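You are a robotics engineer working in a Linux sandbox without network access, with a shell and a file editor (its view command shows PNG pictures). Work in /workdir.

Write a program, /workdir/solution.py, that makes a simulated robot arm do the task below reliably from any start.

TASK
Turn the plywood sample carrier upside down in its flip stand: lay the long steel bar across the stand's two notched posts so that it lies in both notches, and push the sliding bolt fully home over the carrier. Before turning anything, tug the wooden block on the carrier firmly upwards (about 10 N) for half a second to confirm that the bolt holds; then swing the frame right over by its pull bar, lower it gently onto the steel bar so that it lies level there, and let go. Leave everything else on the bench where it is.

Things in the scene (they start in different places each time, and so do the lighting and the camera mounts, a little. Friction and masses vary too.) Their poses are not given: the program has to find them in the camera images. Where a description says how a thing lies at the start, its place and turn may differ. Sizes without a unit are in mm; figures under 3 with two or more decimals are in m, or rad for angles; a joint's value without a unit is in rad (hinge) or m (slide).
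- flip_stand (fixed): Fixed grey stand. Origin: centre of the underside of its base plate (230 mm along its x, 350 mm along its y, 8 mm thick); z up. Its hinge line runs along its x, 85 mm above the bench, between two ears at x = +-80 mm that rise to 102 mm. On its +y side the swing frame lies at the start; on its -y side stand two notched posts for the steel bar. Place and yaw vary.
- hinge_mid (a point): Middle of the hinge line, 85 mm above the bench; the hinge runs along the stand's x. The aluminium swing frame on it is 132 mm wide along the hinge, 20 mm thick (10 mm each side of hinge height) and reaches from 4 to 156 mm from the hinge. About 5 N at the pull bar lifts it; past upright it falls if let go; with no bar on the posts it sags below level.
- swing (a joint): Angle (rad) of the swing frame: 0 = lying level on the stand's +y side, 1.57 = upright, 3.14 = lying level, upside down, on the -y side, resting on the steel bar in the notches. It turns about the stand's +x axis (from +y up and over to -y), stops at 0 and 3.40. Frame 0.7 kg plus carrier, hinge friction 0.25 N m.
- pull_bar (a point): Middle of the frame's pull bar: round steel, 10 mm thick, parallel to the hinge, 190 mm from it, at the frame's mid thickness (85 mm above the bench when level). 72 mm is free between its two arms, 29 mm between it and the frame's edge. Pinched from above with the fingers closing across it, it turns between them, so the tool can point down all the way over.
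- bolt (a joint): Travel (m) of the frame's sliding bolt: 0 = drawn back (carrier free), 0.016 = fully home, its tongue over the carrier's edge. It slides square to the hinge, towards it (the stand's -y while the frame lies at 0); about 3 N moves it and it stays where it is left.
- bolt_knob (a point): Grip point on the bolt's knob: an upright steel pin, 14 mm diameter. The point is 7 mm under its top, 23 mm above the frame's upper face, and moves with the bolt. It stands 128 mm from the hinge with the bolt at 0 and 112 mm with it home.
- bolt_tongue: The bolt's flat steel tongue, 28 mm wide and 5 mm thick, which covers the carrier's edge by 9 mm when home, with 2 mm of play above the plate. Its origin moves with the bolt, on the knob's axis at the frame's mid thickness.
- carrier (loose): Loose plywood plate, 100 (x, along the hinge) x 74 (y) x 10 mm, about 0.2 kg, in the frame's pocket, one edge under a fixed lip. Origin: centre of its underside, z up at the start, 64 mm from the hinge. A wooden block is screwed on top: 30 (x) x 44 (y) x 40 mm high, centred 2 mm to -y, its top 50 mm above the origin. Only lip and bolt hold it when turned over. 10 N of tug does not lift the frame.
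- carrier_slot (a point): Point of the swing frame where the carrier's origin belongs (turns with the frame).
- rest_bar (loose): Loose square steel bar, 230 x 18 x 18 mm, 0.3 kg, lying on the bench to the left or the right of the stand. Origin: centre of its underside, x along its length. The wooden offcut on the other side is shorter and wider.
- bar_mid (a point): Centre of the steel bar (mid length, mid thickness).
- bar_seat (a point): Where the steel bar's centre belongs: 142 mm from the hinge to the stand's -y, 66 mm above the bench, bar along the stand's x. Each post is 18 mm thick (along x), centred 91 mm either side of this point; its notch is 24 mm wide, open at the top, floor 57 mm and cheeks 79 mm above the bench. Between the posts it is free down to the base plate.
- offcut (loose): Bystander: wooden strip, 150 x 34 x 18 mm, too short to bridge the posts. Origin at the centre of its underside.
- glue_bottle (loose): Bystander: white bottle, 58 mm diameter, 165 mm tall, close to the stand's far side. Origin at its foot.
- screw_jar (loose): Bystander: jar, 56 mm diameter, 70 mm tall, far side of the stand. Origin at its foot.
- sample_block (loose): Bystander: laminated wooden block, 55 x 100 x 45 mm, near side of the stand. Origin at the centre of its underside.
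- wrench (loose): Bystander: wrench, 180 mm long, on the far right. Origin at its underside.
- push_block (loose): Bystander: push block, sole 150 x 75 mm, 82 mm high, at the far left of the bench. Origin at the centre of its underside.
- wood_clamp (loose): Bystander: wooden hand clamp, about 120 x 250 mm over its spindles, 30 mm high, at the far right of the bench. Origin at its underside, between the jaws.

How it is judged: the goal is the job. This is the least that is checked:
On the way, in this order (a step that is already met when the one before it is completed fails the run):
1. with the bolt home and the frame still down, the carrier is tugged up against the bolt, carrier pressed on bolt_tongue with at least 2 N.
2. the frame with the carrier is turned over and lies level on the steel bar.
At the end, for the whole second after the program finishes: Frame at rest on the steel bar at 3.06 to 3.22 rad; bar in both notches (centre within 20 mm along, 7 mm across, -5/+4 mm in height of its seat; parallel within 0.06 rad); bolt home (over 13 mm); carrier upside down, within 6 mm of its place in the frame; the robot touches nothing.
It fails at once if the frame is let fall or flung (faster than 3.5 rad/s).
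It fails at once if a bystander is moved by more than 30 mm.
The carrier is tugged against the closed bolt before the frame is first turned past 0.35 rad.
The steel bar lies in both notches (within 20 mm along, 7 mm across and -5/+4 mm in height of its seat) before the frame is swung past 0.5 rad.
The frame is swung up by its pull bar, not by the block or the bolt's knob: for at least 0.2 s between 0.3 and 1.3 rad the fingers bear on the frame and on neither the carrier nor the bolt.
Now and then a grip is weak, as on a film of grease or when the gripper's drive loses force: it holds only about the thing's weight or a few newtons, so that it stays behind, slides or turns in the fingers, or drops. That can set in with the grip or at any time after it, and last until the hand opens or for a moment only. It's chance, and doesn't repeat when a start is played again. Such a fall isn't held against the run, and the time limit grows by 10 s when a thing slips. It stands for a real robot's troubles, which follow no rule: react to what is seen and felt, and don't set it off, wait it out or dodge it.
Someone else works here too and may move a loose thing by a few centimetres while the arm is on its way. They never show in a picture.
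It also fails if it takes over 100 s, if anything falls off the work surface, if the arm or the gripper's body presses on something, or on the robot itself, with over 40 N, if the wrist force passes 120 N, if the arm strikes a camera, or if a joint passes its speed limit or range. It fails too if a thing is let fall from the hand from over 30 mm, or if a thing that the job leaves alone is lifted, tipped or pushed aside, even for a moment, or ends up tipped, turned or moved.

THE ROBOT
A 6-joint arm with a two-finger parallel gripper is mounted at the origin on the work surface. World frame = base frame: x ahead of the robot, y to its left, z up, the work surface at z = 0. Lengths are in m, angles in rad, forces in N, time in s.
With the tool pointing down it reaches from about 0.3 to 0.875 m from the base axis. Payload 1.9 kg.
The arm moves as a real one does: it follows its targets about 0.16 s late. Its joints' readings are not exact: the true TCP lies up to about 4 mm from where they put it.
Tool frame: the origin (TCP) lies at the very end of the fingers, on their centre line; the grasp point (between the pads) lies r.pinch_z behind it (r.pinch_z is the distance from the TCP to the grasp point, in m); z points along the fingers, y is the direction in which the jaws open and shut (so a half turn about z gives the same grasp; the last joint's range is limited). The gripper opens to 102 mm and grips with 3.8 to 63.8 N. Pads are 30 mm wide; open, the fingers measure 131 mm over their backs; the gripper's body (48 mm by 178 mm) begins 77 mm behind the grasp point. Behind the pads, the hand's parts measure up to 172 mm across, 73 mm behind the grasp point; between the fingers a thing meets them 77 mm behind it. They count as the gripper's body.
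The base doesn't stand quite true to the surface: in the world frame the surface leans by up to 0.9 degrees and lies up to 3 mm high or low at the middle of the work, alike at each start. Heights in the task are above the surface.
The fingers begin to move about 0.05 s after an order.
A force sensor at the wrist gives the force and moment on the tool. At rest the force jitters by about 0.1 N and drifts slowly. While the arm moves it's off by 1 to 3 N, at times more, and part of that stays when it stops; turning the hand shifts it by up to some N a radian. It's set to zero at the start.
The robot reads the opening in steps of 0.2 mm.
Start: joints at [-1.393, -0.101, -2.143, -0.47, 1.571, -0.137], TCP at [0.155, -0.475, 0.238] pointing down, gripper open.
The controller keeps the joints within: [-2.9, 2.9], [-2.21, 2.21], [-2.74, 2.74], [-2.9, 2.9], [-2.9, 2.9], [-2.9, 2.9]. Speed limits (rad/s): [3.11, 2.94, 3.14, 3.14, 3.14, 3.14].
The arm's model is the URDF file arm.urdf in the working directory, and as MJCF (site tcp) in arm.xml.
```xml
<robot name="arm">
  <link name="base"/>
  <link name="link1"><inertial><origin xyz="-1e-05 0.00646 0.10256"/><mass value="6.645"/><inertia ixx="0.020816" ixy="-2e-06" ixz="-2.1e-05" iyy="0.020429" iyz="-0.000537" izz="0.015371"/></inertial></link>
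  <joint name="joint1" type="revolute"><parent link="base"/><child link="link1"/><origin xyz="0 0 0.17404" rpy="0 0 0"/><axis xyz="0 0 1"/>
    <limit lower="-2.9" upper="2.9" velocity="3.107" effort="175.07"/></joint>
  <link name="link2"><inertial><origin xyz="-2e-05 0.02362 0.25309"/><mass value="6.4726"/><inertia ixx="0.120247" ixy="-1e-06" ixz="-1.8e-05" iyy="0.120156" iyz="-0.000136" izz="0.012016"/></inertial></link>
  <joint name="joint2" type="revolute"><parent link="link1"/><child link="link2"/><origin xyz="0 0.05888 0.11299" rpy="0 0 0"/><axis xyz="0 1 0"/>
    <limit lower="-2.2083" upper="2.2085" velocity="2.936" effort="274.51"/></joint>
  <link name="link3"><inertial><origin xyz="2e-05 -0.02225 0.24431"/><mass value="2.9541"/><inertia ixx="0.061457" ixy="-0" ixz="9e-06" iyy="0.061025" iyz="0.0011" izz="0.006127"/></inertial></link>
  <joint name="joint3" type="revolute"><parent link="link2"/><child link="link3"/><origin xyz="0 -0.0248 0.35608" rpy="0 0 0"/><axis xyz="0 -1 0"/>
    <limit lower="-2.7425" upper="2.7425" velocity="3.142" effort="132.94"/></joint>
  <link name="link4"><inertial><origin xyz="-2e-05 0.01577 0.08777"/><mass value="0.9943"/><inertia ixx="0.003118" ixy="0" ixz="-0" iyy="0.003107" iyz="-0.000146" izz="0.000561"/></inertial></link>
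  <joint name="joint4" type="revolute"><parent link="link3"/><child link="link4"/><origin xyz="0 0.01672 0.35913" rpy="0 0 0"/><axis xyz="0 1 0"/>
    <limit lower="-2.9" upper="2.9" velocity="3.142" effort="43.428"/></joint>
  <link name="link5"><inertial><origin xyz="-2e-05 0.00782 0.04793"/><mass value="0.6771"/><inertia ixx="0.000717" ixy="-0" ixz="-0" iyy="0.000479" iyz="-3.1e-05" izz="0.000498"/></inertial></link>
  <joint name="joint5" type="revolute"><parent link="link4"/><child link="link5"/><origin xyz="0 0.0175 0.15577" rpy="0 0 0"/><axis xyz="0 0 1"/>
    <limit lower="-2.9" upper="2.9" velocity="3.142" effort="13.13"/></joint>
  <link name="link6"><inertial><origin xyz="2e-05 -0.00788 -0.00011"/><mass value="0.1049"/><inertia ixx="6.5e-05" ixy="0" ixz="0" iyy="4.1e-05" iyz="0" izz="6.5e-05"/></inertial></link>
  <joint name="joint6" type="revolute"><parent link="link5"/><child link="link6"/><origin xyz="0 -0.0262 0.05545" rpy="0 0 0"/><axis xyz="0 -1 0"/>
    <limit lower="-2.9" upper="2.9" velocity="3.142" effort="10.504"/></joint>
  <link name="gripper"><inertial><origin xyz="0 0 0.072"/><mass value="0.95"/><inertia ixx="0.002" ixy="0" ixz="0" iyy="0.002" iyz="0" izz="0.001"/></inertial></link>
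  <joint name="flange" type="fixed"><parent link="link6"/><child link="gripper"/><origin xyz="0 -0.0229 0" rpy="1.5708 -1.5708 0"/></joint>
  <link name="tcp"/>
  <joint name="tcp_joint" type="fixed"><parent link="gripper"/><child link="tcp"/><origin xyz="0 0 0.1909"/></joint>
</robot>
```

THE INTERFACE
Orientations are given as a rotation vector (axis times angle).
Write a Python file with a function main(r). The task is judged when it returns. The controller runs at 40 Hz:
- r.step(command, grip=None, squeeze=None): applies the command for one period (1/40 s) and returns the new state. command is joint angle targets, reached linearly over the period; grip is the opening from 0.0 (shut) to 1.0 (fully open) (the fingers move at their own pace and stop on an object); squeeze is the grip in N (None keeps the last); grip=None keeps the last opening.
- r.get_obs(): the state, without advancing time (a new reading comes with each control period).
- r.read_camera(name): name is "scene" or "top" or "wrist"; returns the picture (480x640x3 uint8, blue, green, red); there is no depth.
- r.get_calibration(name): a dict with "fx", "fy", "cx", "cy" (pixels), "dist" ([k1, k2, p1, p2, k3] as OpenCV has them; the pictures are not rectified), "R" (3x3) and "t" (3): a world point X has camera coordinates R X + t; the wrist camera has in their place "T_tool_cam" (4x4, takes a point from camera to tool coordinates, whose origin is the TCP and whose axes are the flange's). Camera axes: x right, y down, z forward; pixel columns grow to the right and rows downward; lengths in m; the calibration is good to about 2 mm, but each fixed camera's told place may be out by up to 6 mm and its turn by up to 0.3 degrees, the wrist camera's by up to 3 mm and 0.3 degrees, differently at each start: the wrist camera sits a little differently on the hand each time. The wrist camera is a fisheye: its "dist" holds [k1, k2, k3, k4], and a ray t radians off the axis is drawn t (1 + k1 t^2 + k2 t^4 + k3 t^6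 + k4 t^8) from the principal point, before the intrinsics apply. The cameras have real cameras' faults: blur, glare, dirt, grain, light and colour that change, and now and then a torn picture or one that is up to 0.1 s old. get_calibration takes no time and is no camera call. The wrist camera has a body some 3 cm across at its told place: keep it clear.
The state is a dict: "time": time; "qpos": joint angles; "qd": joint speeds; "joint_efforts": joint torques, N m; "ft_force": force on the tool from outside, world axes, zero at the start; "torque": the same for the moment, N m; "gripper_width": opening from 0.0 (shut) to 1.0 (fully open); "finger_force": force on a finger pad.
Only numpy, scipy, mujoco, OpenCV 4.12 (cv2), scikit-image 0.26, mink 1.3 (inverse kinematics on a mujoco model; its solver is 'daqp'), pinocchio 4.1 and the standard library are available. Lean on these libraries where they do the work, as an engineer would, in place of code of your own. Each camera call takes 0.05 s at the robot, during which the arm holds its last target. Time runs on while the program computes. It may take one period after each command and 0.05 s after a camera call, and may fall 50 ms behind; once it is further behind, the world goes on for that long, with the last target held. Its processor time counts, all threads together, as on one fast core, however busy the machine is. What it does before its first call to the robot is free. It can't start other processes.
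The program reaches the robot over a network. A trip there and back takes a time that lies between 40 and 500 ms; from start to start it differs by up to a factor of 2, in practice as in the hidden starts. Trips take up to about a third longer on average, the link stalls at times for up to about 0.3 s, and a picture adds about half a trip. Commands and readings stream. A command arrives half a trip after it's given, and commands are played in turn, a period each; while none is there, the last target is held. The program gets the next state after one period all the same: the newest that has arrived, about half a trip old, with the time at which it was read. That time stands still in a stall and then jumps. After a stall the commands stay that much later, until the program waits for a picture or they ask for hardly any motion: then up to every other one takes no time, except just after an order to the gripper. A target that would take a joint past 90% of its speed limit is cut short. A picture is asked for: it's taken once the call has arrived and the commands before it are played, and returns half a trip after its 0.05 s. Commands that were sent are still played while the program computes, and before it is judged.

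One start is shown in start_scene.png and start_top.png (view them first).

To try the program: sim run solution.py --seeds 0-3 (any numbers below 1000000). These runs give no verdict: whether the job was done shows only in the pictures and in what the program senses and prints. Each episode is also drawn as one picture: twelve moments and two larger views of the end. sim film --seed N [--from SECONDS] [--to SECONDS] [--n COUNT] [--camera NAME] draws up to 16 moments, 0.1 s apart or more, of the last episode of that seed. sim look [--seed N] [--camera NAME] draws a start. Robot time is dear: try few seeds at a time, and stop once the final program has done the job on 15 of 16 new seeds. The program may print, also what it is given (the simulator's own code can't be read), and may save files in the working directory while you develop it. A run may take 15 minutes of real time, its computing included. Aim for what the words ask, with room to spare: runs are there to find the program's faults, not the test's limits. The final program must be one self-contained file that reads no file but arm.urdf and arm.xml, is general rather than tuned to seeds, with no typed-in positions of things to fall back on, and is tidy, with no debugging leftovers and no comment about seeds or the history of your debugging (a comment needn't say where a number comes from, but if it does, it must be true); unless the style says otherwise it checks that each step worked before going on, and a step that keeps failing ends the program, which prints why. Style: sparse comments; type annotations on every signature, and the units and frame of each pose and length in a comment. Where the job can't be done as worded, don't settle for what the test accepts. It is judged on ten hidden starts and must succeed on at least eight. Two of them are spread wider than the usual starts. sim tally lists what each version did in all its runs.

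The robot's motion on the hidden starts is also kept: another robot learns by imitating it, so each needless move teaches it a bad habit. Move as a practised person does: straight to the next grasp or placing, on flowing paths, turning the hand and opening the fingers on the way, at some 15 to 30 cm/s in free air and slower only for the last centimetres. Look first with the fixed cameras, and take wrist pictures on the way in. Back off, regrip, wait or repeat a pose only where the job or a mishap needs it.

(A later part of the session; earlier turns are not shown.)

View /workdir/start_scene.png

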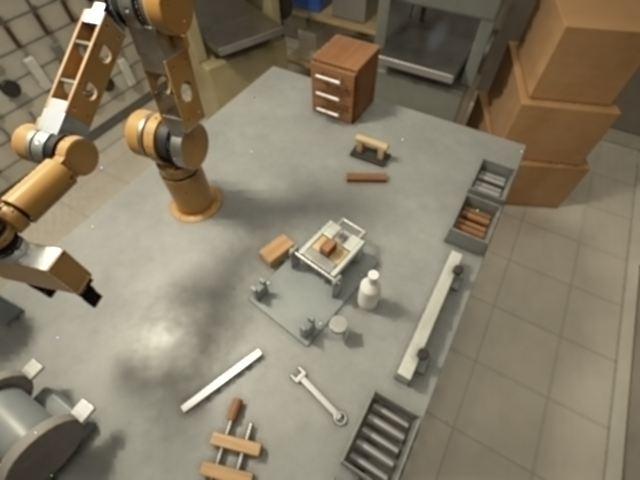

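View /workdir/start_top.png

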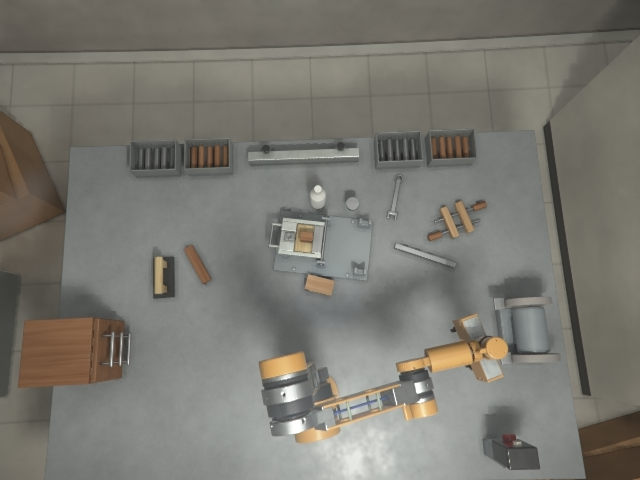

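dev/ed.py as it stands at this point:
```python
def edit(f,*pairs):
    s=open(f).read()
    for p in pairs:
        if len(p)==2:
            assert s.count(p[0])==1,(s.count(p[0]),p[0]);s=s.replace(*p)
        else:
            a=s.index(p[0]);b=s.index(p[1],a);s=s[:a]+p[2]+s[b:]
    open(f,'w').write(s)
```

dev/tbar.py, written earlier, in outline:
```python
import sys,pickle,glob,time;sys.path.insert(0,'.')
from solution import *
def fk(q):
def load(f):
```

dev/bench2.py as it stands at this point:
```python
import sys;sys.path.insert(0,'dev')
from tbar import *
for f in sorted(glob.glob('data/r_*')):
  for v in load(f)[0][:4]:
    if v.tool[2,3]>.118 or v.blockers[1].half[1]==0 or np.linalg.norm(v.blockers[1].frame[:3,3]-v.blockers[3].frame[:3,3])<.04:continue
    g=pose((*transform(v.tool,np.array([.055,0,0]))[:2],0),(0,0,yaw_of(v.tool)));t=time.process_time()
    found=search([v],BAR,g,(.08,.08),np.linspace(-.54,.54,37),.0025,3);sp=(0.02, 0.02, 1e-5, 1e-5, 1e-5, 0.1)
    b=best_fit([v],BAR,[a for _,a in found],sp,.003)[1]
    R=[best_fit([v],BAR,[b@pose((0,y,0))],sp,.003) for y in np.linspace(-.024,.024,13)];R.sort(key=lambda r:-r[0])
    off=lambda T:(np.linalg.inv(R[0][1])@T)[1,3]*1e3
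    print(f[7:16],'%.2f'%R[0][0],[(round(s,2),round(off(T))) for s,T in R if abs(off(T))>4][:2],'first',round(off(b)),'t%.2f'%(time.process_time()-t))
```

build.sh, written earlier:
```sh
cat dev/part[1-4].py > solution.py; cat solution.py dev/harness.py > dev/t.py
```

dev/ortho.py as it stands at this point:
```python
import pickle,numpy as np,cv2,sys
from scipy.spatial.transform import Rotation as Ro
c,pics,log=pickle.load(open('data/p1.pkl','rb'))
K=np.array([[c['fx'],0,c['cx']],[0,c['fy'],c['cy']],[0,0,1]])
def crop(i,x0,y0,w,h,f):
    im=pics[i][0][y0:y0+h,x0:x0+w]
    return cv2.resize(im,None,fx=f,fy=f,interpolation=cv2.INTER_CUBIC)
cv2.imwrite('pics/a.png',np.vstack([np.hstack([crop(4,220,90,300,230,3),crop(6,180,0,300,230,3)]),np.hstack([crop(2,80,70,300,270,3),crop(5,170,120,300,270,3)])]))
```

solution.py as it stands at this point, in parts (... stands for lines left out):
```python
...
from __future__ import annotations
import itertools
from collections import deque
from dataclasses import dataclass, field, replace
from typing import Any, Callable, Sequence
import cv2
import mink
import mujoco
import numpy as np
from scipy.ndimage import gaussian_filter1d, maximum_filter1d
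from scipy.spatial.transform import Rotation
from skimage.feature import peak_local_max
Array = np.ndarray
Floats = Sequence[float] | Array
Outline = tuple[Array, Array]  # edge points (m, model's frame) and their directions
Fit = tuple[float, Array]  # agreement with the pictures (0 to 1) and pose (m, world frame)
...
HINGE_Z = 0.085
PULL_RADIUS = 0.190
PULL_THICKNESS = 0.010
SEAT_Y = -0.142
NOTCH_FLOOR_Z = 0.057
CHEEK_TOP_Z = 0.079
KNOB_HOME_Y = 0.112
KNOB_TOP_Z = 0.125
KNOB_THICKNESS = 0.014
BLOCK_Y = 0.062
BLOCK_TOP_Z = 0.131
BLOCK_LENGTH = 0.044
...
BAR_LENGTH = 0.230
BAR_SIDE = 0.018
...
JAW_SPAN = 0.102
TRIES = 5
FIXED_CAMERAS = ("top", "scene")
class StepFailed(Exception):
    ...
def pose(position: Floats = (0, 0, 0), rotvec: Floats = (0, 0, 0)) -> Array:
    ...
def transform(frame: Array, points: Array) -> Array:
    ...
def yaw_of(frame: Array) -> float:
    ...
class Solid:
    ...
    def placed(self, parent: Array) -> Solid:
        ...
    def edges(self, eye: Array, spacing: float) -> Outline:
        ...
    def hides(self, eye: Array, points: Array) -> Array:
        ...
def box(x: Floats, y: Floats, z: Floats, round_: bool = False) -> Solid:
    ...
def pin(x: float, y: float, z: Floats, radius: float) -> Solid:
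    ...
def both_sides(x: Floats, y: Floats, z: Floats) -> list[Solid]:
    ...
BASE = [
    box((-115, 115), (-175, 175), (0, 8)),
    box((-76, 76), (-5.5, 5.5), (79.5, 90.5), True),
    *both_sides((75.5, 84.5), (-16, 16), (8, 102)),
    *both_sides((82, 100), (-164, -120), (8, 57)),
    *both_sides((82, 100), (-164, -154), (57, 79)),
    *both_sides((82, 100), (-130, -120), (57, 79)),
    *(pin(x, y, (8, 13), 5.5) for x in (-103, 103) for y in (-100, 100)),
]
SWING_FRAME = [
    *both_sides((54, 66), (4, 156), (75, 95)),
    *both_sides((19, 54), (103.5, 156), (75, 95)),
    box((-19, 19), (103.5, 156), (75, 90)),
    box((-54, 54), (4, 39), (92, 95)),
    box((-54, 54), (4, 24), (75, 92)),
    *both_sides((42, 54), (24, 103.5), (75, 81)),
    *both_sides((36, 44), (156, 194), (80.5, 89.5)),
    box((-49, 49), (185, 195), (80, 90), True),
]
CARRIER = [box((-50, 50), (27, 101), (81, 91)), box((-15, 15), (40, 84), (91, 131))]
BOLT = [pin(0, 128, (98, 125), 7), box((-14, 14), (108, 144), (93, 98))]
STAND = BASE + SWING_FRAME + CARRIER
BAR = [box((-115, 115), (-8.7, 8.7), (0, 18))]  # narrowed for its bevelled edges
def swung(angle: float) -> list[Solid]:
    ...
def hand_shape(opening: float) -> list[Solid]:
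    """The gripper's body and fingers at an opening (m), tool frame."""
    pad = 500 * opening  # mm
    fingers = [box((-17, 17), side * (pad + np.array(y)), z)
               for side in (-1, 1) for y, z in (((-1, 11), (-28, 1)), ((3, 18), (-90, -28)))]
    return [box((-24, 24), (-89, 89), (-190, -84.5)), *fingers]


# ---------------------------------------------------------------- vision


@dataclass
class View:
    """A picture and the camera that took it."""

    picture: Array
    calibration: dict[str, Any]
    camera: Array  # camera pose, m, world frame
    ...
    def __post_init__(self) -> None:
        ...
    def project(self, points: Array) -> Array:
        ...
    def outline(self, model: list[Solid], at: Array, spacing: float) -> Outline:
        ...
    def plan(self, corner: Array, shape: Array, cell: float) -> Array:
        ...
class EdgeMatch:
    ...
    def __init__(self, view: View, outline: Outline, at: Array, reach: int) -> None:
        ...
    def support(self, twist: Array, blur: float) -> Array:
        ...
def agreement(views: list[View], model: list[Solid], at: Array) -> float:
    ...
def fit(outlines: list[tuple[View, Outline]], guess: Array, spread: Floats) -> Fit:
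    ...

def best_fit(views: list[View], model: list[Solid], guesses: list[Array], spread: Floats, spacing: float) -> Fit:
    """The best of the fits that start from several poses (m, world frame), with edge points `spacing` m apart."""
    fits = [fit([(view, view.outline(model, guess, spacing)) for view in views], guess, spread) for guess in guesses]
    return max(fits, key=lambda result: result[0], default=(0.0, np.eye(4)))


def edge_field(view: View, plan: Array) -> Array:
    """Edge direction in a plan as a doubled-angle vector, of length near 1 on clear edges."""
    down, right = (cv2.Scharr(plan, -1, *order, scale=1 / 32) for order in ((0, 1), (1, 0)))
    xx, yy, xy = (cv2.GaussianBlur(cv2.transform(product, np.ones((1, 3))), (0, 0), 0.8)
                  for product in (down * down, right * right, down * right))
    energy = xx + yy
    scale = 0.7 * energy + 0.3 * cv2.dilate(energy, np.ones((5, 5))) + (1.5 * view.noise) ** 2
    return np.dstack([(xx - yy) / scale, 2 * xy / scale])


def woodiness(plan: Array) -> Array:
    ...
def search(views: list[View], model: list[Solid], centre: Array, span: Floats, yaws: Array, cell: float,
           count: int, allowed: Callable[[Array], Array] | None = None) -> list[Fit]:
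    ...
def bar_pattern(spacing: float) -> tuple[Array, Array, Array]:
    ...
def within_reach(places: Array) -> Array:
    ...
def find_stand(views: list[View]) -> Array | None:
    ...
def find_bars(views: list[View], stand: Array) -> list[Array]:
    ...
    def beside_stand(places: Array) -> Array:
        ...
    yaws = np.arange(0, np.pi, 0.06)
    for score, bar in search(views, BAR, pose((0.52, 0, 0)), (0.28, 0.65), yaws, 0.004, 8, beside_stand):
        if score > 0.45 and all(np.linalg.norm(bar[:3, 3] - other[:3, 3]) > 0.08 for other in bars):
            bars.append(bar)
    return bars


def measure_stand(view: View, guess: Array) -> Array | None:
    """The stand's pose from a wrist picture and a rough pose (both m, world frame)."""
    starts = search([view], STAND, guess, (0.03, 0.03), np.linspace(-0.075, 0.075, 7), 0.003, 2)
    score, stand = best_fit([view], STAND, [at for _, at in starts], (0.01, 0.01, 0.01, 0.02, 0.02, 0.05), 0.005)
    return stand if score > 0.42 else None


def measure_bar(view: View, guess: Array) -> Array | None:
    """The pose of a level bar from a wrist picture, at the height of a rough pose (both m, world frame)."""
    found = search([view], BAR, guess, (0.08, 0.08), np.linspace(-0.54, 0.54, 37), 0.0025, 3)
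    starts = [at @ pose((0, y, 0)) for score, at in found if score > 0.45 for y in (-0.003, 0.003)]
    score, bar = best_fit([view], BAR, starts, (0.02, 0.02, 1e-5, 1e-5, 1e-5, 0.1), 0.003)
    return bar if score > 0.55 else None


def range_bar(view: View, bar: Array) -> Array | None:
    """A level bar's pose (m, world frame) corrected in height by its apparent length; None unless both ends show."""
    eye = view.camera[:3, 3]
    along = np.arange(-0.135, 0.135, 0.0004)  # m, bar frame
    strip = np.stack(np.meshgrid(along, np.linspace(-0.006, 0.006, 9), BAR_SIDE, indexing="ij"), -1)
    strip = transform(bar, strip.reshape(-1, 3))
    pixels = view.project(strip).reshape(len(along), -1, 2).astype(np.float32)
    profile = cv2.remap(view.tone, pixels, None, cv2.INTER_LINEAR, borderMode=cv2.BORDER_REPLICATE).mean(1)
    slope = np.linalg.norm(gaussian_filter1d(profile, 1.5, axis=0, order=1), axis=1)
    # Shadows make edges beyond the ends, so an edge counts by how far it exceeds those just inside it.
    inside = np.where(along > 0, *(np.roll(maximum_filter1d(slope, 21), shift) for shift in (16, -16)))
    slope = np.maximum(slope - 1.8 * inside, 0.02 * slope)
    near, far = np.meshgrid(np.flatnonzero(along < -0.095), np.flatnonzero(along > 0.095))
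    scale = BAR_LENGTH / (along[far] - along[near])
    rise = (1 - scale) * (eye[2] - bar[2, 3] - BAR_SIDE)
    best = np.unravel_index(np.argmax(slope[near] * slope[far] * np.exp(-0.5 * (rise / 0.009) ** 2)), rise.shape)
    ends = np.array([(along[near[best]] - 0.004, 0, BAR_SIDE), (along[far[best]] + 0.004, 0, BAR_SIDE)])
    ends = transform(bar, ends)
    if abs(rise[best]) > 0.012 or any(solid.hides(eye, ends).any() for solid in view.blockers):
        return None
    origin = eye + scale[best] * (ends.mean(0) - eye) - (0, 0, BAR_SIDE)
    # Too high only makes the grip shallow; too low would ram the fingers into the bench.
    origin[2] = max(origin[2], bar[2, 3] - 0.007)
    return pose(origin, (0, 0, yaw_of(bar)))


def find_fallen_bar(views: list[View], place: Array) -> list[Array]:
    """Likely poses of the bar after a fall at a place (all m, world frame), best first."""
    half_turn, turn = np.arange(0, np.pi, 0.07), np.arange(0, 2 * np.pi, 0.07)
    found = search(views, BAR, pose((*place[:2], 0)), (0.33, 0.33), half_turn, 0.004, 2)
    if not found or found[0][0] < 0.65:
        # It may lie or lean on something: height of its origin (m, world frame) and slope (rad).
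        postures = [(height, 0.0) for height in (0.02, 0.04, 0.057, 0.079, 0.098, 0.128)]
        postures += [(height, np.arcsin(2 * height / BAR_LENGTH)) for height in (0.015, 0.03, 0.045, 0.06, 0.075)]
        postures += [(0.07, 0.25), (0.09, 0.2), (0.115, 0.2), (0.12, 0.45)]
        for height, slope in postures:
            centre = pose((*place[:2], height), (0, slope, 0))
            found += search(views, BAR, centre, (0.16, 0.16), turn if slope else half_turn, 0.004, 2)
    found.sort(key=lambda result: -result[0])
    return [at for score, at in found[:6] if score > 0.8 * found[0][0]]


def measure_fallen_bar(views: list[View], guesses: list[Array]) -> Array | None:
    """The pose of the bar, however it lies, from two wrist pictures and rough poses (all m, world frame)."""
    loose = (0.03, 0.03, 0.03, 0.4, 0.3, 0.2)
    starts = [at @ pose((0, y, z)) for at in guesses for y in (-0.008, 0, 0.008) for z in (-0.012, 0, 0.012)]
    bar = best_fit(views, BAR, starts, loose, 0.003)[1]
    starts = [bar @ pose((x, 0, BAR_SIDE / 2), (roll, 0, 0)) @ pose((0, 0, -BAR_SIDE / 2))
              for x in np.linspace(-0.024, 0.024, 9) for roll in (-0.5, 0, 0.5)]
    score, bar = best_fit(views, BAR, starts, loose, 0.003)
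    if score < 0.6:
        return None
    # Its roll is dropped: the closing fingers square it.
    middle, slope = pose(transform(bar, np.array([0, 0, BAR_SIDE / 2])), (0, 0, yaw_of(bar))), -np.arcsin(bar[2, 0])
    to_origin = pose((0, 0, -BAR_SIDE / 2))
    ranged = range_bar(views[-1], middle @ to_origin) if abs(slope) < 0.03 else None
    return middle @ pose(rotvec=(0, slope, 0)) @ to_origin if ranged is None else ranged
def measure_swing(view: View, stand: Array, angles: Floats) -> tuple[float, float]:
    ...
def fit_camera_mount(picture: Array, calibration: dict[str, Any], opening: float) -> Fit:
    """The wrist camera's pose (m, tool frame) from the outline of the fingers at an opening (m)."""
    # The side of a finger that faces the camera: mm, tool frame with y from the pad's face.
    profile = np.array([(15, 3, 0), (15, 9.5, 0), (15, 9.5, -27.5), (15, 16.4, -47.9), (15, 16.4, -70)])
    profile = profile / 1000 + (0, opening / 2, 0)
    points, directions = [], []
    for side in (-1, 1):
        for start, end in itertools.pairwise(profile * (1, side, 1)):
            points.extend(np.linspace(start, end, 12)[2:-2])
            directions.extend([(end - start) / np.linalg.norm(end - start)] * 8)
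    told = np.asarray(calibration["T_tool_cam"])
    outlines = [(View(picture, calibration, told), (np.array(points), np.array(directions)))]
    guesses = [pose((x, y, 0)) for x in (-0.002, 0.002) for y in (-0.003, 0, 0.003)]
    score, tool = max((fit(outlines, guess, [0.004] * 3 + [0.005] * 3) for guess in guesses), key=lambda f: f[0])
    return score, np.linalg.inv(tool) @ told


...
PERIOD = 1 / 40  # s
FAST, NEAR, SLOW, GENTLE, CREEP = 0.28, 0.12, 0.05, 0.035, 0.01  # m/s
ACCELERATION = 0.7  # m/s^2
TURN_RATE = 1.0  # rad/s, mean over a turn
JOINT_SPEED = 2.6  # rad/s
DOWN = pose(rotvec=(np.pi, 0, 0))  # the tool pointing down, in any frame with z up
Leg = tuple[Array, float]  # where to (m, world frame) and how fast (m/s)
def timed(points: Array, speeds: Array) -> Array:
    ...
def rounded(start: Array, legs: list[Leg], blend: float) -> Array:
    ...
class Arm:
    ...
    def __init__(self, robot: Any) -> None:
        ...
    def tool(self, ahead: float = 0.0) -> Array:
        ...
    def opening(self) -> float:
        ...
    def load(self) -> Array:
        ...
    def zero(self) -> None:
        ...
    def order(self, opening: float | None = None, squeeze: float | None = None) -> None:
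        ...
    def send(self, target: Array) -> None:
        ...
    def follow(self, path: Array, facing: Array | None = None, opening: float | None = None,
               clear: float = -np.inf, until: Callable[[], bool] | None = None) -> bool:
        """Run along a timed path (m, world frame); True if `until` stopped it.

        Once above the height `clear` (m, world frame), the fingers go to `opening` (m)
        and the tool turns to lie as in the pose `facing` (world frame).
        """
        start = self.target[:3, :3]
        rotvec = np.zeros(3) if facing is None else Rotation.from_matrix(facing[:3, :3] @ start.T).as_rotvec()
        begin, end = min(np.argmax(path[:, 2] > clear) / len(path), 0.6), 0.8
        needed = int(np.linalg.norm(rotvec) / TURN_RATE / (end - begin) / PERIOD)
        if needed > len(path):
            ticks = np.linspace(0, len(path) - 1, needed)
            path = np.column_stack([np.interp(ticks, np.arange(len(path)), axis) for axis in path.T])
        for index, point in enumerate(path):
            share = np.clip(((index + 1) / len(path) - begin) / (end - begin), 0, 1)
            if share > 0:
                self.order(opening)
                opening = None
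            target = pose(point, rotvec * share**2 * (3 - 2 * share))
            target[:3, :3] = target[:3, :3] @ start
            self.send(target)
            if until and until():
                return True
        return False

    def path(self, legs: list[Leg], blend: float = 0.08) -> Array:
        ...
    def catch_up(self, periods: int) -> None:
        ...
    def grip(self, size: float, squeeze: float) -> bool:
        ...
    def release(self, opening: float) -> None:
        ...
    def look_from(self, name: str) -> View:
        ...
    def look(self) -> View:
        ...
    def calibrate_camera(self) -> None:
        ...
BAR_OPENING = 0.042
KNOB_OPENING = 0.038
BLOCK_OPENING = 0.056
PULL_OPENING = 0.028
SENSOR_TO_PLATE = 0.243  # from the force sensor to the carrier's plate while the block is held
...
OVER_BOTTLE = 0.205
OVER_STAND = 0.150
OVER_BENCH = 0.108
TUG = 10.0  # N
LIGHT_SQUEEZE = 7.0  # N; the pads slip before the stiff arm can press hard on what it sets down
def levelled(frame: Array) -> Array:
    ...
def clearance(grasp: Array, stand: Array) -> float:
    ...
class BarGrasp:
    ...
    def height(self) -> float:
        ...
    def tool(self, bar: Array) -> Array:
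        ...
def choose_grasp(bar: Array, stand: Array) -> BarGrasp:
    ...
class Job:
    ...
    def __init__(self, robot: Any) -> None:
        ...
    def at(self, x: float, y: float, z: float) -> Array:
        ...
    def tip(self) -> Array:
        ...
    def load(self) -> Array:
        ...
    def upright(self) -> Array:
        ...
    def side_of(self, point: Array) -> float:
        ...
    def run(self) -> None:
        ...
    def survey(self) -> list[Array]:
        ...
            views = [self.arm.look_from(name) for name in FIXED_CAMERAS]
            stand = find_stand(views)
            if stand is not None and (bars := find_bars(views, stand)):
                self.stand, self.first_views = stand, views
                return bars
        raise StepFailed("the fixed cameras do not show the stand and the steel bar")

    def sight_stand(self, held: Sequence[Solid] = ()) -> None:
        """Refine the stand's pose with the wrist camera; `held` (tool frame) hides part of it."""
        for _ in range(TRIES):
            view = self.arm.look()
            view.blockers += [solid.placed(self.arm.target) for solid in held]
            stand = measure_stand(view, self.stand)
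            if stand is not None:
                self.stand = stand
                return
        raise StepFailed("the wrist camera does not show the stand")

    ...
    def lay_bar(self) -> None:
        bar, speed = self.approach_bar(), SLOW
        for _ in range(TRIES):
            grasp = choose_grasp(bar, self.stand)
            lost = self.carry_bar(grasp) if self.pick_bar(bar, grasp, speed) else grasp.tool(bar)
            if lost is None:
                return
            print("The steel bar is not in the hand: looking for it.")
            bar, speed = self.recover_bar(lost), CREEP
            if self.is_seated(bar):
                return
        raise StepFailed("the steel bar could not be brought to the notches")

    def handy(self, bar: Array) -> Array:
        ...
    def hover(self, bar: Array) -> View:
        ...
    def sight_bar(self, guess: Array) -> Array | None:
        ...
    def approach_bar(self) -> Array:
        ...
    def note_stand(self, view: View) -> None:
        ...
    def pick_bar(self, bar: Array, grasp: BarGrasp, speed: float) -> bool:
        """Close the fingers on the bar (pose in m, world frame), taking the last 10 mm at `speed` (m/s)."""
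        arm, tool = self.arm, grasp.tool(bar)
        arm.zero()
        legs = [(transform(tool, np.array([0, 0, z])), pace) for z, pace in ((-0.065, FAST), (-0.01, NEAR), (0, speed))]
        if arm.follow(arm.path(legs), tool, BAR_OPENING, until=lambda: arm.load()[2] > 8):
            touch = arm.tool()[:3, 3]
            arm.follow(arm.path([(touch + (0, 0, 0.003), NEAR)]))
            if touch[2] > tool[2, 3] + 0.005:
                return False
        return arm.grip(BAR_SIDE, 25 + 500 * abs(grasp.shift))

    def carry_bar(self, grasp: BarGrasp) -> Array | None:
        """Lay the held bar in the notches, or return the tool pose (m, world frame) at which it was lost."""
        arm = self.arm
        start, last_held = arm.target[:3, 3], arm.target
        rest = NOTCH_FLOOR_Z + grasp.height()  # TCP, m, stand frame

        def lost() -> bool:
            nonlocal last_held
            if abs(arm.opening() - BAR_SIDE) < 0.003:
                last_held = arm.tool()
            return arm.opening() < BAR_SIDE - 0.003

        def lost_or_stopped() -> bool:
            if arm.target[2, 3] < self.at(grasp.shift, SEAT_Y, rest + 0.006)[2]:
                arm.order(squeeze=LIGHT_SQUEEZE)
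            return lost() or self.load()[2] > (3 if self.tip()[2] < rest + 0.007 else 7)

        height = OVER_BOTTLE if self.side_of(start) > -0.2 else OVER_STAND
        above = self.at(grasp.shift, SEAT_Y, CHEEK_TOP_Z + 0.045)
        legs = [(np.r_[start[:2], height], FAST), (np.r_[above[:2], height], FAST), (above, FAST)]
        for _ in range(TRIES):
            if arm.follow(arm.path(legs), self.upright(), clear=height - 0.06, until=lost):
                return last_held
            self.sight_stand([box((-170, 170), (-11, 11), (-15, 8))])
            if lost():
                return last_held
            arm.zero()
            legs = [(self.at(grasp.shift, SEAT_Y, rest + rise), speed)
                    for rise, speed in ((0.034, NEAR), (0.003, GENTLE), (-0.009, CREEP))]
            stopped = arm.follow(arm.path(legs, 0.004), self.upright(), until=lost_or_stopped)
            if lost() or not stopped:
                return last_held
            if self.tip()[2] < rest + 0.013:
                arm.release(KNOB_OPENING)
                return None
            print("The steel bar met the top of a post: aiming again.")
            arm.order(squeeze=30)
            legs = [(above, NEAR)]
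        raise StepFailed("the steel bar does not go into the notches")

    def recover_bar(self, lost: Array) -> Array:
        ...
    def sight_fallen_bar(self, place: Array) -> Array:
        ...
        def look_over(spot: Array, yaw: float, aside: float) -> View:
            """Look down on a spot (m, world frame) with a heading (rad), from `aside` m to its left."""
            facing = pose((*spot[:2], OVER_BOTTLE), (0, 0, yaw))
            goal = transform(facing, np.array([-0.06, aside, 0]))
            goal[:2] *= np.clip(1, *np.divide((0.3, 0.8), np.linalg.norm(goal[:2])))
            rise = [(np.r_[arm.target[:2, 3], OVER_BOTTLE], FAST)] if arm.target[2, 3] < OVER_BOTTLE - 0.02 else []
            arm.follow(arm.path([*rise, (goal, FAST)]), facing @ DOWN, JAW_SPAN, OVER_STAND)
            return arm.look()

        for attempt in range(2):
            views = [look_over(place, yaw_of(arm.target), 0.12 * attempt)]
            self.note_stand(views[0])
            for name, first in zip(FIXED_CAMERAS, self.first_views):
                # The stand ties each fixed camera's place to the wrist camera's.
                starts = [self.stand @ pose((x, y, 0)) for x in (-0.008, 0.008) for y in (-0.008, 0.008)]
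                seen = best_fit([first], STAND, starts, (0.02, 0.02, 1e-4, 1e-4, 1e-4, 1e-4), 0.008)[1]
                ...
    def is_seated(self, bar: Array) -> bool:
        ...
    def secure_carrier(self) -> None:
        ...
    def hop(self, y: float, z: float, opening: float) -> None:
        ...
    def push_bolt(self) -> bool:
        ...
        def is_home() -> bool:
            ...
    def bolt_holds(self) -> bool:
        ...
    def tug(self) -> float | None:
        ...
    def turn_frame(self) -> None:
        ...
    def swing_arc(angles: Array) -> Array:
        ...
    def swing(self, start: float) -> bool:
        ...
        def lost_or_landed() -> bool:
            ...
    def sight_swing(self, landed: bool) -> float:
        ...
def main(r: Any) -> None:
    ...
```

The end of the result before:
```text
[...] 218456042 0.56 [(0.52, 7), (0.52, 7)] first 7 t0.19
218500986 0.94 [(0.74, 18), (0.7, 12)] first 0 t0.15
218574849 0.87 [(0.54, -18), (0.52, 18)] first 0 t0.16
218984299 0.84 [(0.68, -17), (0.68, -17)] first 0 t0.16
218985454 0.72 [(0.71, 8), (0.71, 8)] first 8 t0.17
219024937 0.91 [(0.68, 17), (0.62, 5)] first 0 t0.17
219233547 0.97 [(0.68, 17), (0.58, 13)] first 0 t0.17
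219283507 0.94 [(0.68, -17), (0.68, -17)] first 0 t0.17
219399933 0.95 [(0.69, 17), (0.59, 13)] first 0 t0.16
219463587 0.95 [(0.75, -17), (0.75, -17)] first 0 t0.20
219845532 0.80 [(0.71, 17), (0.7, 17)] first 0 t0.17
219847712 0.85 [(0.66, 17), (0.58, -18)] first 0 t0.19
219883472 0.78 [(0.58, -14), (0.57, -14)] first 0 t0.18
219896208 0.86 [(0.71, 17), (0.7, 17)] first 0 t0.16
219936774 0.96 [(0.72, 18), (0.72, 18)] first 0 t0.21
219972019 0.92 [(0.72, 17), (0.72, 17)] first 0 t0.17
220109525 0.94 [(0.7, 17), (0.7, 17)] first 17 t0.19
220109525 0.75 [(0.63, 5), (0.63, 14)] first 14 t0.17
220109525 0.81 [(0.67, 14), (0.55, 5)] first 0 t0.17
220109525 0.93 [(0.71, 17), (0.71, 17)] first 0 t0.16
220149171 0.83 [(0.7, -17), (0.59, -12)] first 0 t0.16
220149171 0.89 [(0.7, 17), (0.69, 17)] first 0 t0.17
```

```bash
cd /workdir; python3 - <<'E'
import sys;sys.path.insert(0,'dev')
from ed import edit
edit('solution.py',
("def measure_stand(","def find_fallen_bar",'''def measure_stand(view: View, guess: Array) -> Array | None:
    """The stand's pose from a wrist picture and a rough pose (both m, world frame)."""
    spread = (0.01, 0.01, 0.01, 0.005, 0.02, 0.05)
    starts = search([view], STAND, guess, (0.03, 0.03), np.linspace(-0.075, 0.075, 7), 0.003, 2)
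    score, stand = best_fit([view], STAND, [at for _, at in starts], spread, 0.005)
    if score > 0.3:
        shifts = [(0, 0, 0), (0, 0.004, 0), (0, -0.004, 0), (0.004, 0, 0), (-0.004, 0, 0)]
        score, stand = refit(view, view.outline(STAND, stand, 0.005), stand, shifts, spread)
    return stand if score > 0.45 else None


def centre_on_posts(view: View, stand: Array) -> Array:
    """The stand's pose (m, world frame), shifted level so that the notched posts alone fit best."""
    points, directions = view.outline(BASE, stand, 0.003)
    posts = (points[:, 1] < -0.08) & (points[:, 2] > 0.009)
    score, centred = refit(view, (points[posts], directions[posts]), stand,
                           [(0, y, 0) for y in (-0.003, 0, 0.003)], (0.005, 0.005, *[LOCKED] * 4))
    return centred if score > 0.5 else stand


def measure_bar(view: View, guess: Array) -> Array | None:
    """Heading and rough place of a level bar from a wrist picture, near a guess (poses in m, world frame)."""
    found = search([view], BAR, guess, (0.08, 0.08), np.linspace(-0.54, 0.54, 37), 0.0025, 3)
    spread = (0.02, 0.02, LOCKED, LOCKED, LOCKED, 0.1)
    score, bar = best_fit([view], BAR, [at for score, at in found if score > 0.45], spread, 0.003)
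    if score > 0.3:
        shifts = [(0, y, 0) for y in np.linspace(-0.018, 0.018, 9)]
        score, bar = refit(view, view.outline(BAR, bar, 0.003), bar, shifts, spread)
    return bar if score > 0.55 else None


def range_bar(view: View, bar: Array) -> Array | None:
    """A level bar's exact pose from a rough one (both m, world frame); None unless both its ends show.

    Four sharp edges tell the bar from its shadow, and its apparent length gives its height.
    """
    eye = view.camera[:3, 3]
    along, across = np.arange(-0.14, 0.14, 0.0005), np.arange(-0.033, 0.033, 0.0005)  # m, bar frame
    grid = np.stack(np.meshgrid(along, across, BAR_SIDE, indexing="ij"), -1)
    pixels = view.project(transform(bar, grid.reshape(-1, 3))).reshape(len(along), -1, 2).astype(np.float32)
    patch = cv2.remap(view.tone, pixels, None, cv2.INTER_LINEAR, borderMode=cv2.BORDER_REPLICATE)

    sides = np.linalg.norm(np.gradient(cv2.blur(patch, (1, 21))[abs(along) < 0.09], axis=1), axis=2).mean(0)
    sides = maximum_filter1d(sides, 3) + 0.2 * sides
    sides = np.roll(sides, 17) * np.roll(sides, -17) * (abs(across) < 0.023)

    steps = np.linalg.norm(np.gradient(cv2.blur(patch, (25, 3)), axis=0), axis=2)
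    # Shadows make edges beyond the ends, so an edge counts by how far it exceeds those just inside it.
    nearby = maximum_filter1d(steps, 17, axis=0)
    inside = np.where(along[:, None] > 0, np.roll(nearby, 13, 0), np.roll(nearby, -13, 0))
    ends = np.maximum(steps - 1.8 * inside, 0.02 * steps)
    column = np.argmax(sides * steps[along < -0.09].max(0) * steps[along > 0.09].max(0))

    near, far = (index.ravel() for index in np.meshgrid(np.flatnonzero(along < -0.09), np.flatnonzero(along > 0.09)))
    scale = BAR_LENGTH / (along[far] - along[near])
    rise = (1 - scale) * (eye[2] - bar[2, 3] - BAR_SIDE)
    best = np.argmax(ends[near, column] * ends[far, column] * np.exp(-0.5 * (rise / 0.009) ** 2))
    tips = transform(bar, grid[[near[best], far[best]], column] + np.outer((-0.004, 0.004), (1, 0, 0)))
    if abs(rise[best]) > 0.012 or any(solid.hides(eye, tips).any() for solid in view.blockers):
        return None
    origin = eye + scale[best] * (tips.mean(0) - eye) - (0, 0, BAR_SIDE)
    # Too high only makes the grip shallow; too low would ram the fingers into the bench.
    origin[2] = max(origin[2], bar[2, 3] - 0.006)
    return pose(origin, (0, 0, yaw_of(bar)))


'''),
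("def edge_field(",'''def refit(view: View, outline: Outline, at: Array, shifts: Sequence[Floats], spread: Floats) -> Fit:
    """The best fit of an outline from the pose `at` (m, world frame) moved by each shift (m, model's frame)."""
    return max((fit([(view, outline)], at @ pose(shift), spread) for shift in shifts), key=lambda result: result[0])


def edge_field('''),
("    outlines = [(View(picture","    return score, np.linalg.inv(tool)",'''    shifts = [(x, y, 0) for x in (-0.002, 0.002) for y in (-0.003, 0, 0.003)]
    score, tool = refit(View(picture, calibration, told), (np.array(points), np.array(directions)), np.eye(4),
                        shifts, [0.004] * 3 + [0.005] * 3)
'''),
("--- vision\n","--- vision\n\nLOCKED = 1e-5  # an uncertainty (m or rad) so small that a fit leaves that coordinate alone\n"),
("(0.02, 0.02, 1e-4, 1e-4, 1e-4, 1e-4)","(0.02, 0.02, *[LOCKED] * 4)"),
("        above = self.at(grasp.shift, SEAT_Y, CHEEK_TOP_Z + 0.045)\n        legs = [(np.r_[start[:2], height], FAST), (np.r_[above[:2], height], FAST), (above, FAST)]\n",
"""        # From a little short of the seat the camera sees the far post past the bar's end.
        above = self.at(grasp.shift - 0.045, SEAT_Y, CHEEK_TOP_Z + 0.06)
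        legs = [(np.r_[start[:2], height], FAST), (above, FAST)]
        if height == OVER_BOTTLE:
            legs.insert(1, (np.r_[above[:2], height], FAST))
"""),
("((0.034, NEAR), (0.003, GENTLE), (-0.009, CREEP))]","((0.046, NEAR), (0.03, NEAR), (0.003, GENTLE), (-0.011, CREEP))]"),
("arm.path(legs, 0.004)","arm.path(legs, 0.006)"),
("rest + 0.006)[2]","rest + 0.010)[2]"),
("            share = np.clip(((index + 1) / len(path) - begin) / (end - begin), 0, 1)","            share = np.clip(((index + 1) / len(path) - begin) / (done - begin), 0, 1)"),
("        begin, end = min(np.argmax(path[:, 2] > clear) / len(path), 0.6), 0.8\n","        begin = min(np.argmax(path[:, 2] > clear) / len(path), 0.75 * done)\n"),
("(end - begin) / PERIOD","(done - begin) / PERIOD"),
("clear: float = -np.inf, until","clear: float = -np.inf, done: float = 0.8, until"),
("in the pose `facing` (world frame).\n","in the pose `facing` (world frame), by the share `done` of the time.\n"),
("self.upright(), until=lost_or_stopped)","self.upright(), done=0.2, until=lost_or_stopped)"),
("tool, BAR_OPENING, until=","tool, BAR_OPENING, done=0.5, until="),
("            bar, speed = self.recover_bar(lost), CREEP\n","            bar, speed = self.recover_bar(lost), 2 * CREEP\n"),
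)
E
sh dev/build.sh; cat > dev/bench2.py <<'E'
import sys;sys.path.insert(0,'dev')
from tbar import *
cv2.setNumThreads(1);out=[]
for f in sorted(glob.glob('data/r_*')):
  V,log,pics,marks=load(f)
  for v in V[:4]:
    if v.tool[2,3]>.118 or np.linalg.norm(v.blockers[1].frame[:3,3]-v.blockers[3].frame[:3,3])<.04:continue
    g=pose((*transform(v.tool,np.array([.055,0,0]))[:2],0),(0,0,yaw_of(v.tool)));t=time.process_time()
    b0=measure_bar(v,g);b=None if b0 is None else range_bar(v,b0);t=time.process_time()-t
    if b is None:print(f,None);continue
    alt=[range_bar(v,b0@pose((0,y,0))) for y in(-.017,.017)]
    print(f[7:16],(np.linalg.inv(b0)@b)[:3,3]*1e3,[None if a is None else round(np.linalg.norm((a-b)[:3,3])*1e3,1) for a in alt],'t%.2f'%t)
    u=int(v.project(b[None,:3,3])[0,0]);out.append(draw(v,BAR,b,u-30,30,60,310,2,.008))
  ss=[(i,s) for n,i,s in marks if n=='sight_stand']
  if len(ss)>1 and '219399933' not in f:
    v=[v for v in V if v.i>ss[0][0]][0];v.blockers.append(box((-170,170),(-11,11),(-15,8)).placed(v.tool));t=time.process_time()
    D=np.linalg.inv(marks[-1][2])@centre_on_posts(v,measure_stand(v,ss[0][1]));print(' '*60,'seat',transform(D,np.array([0,-.142,.07]))*1e3-(0,-142,70),'t%.2f'%(time.process_time()-t))
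out+=[out[0]*0]*(len(out)%2);n=len(out)//2
cv2.imwrite('pics/a.png',np.vstack([np.hstack(out[:n]),np.hstack(out[n:])]))
E
OMP_NUM_THREADS=1 python3 dev/bench2.py
```

View /workdir/pics/a.png

```text
Traceback (most recent call last):
  File "/workdir/dev/bench2.py", line 9, in <module>
    b0=measure_bar(v,g);b=None if b0 is None else range_bar(v,b0);t=time.process_time()-t
                                                  ~~~~~~~~~^^^^^^
  File "/workdir/solution.py", line 464, in range_bar
    if abs(rise[best]) > 0.012 or any(solid.hides(eye, tips).any() for solid in view.blockers):
                                  ~~~^^^^^^^^^^^^^^^^^^^^^^^^^^^^^^^^^^^^^^^^^^^^^^^^^^^^^^^^^
  File "/workdir/solution.py", line 464, in <genexpr>
    if abs(rise[best]) > 0.012 or any(solid.hides(eye, tips).any() for solid in view.blockers):
                                      ~~~~~~~~~~~^^^^^^^^^^^
  File "/workdir/solution.py", line 112, in hides
    rays = self.frame[:3, :3].T @ (points - eye).T + 1e-12
           ~~~~~~~~~~~~~~~~~~~~~^~~~~~~~~~~~~~~~~~
ValueError: matmul: Input operand 1 has a mismatch in its core dimension 0, with gufunc signature (n?,k),(k,m?)->(n?,m?) (size 2 is different from 3)
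```

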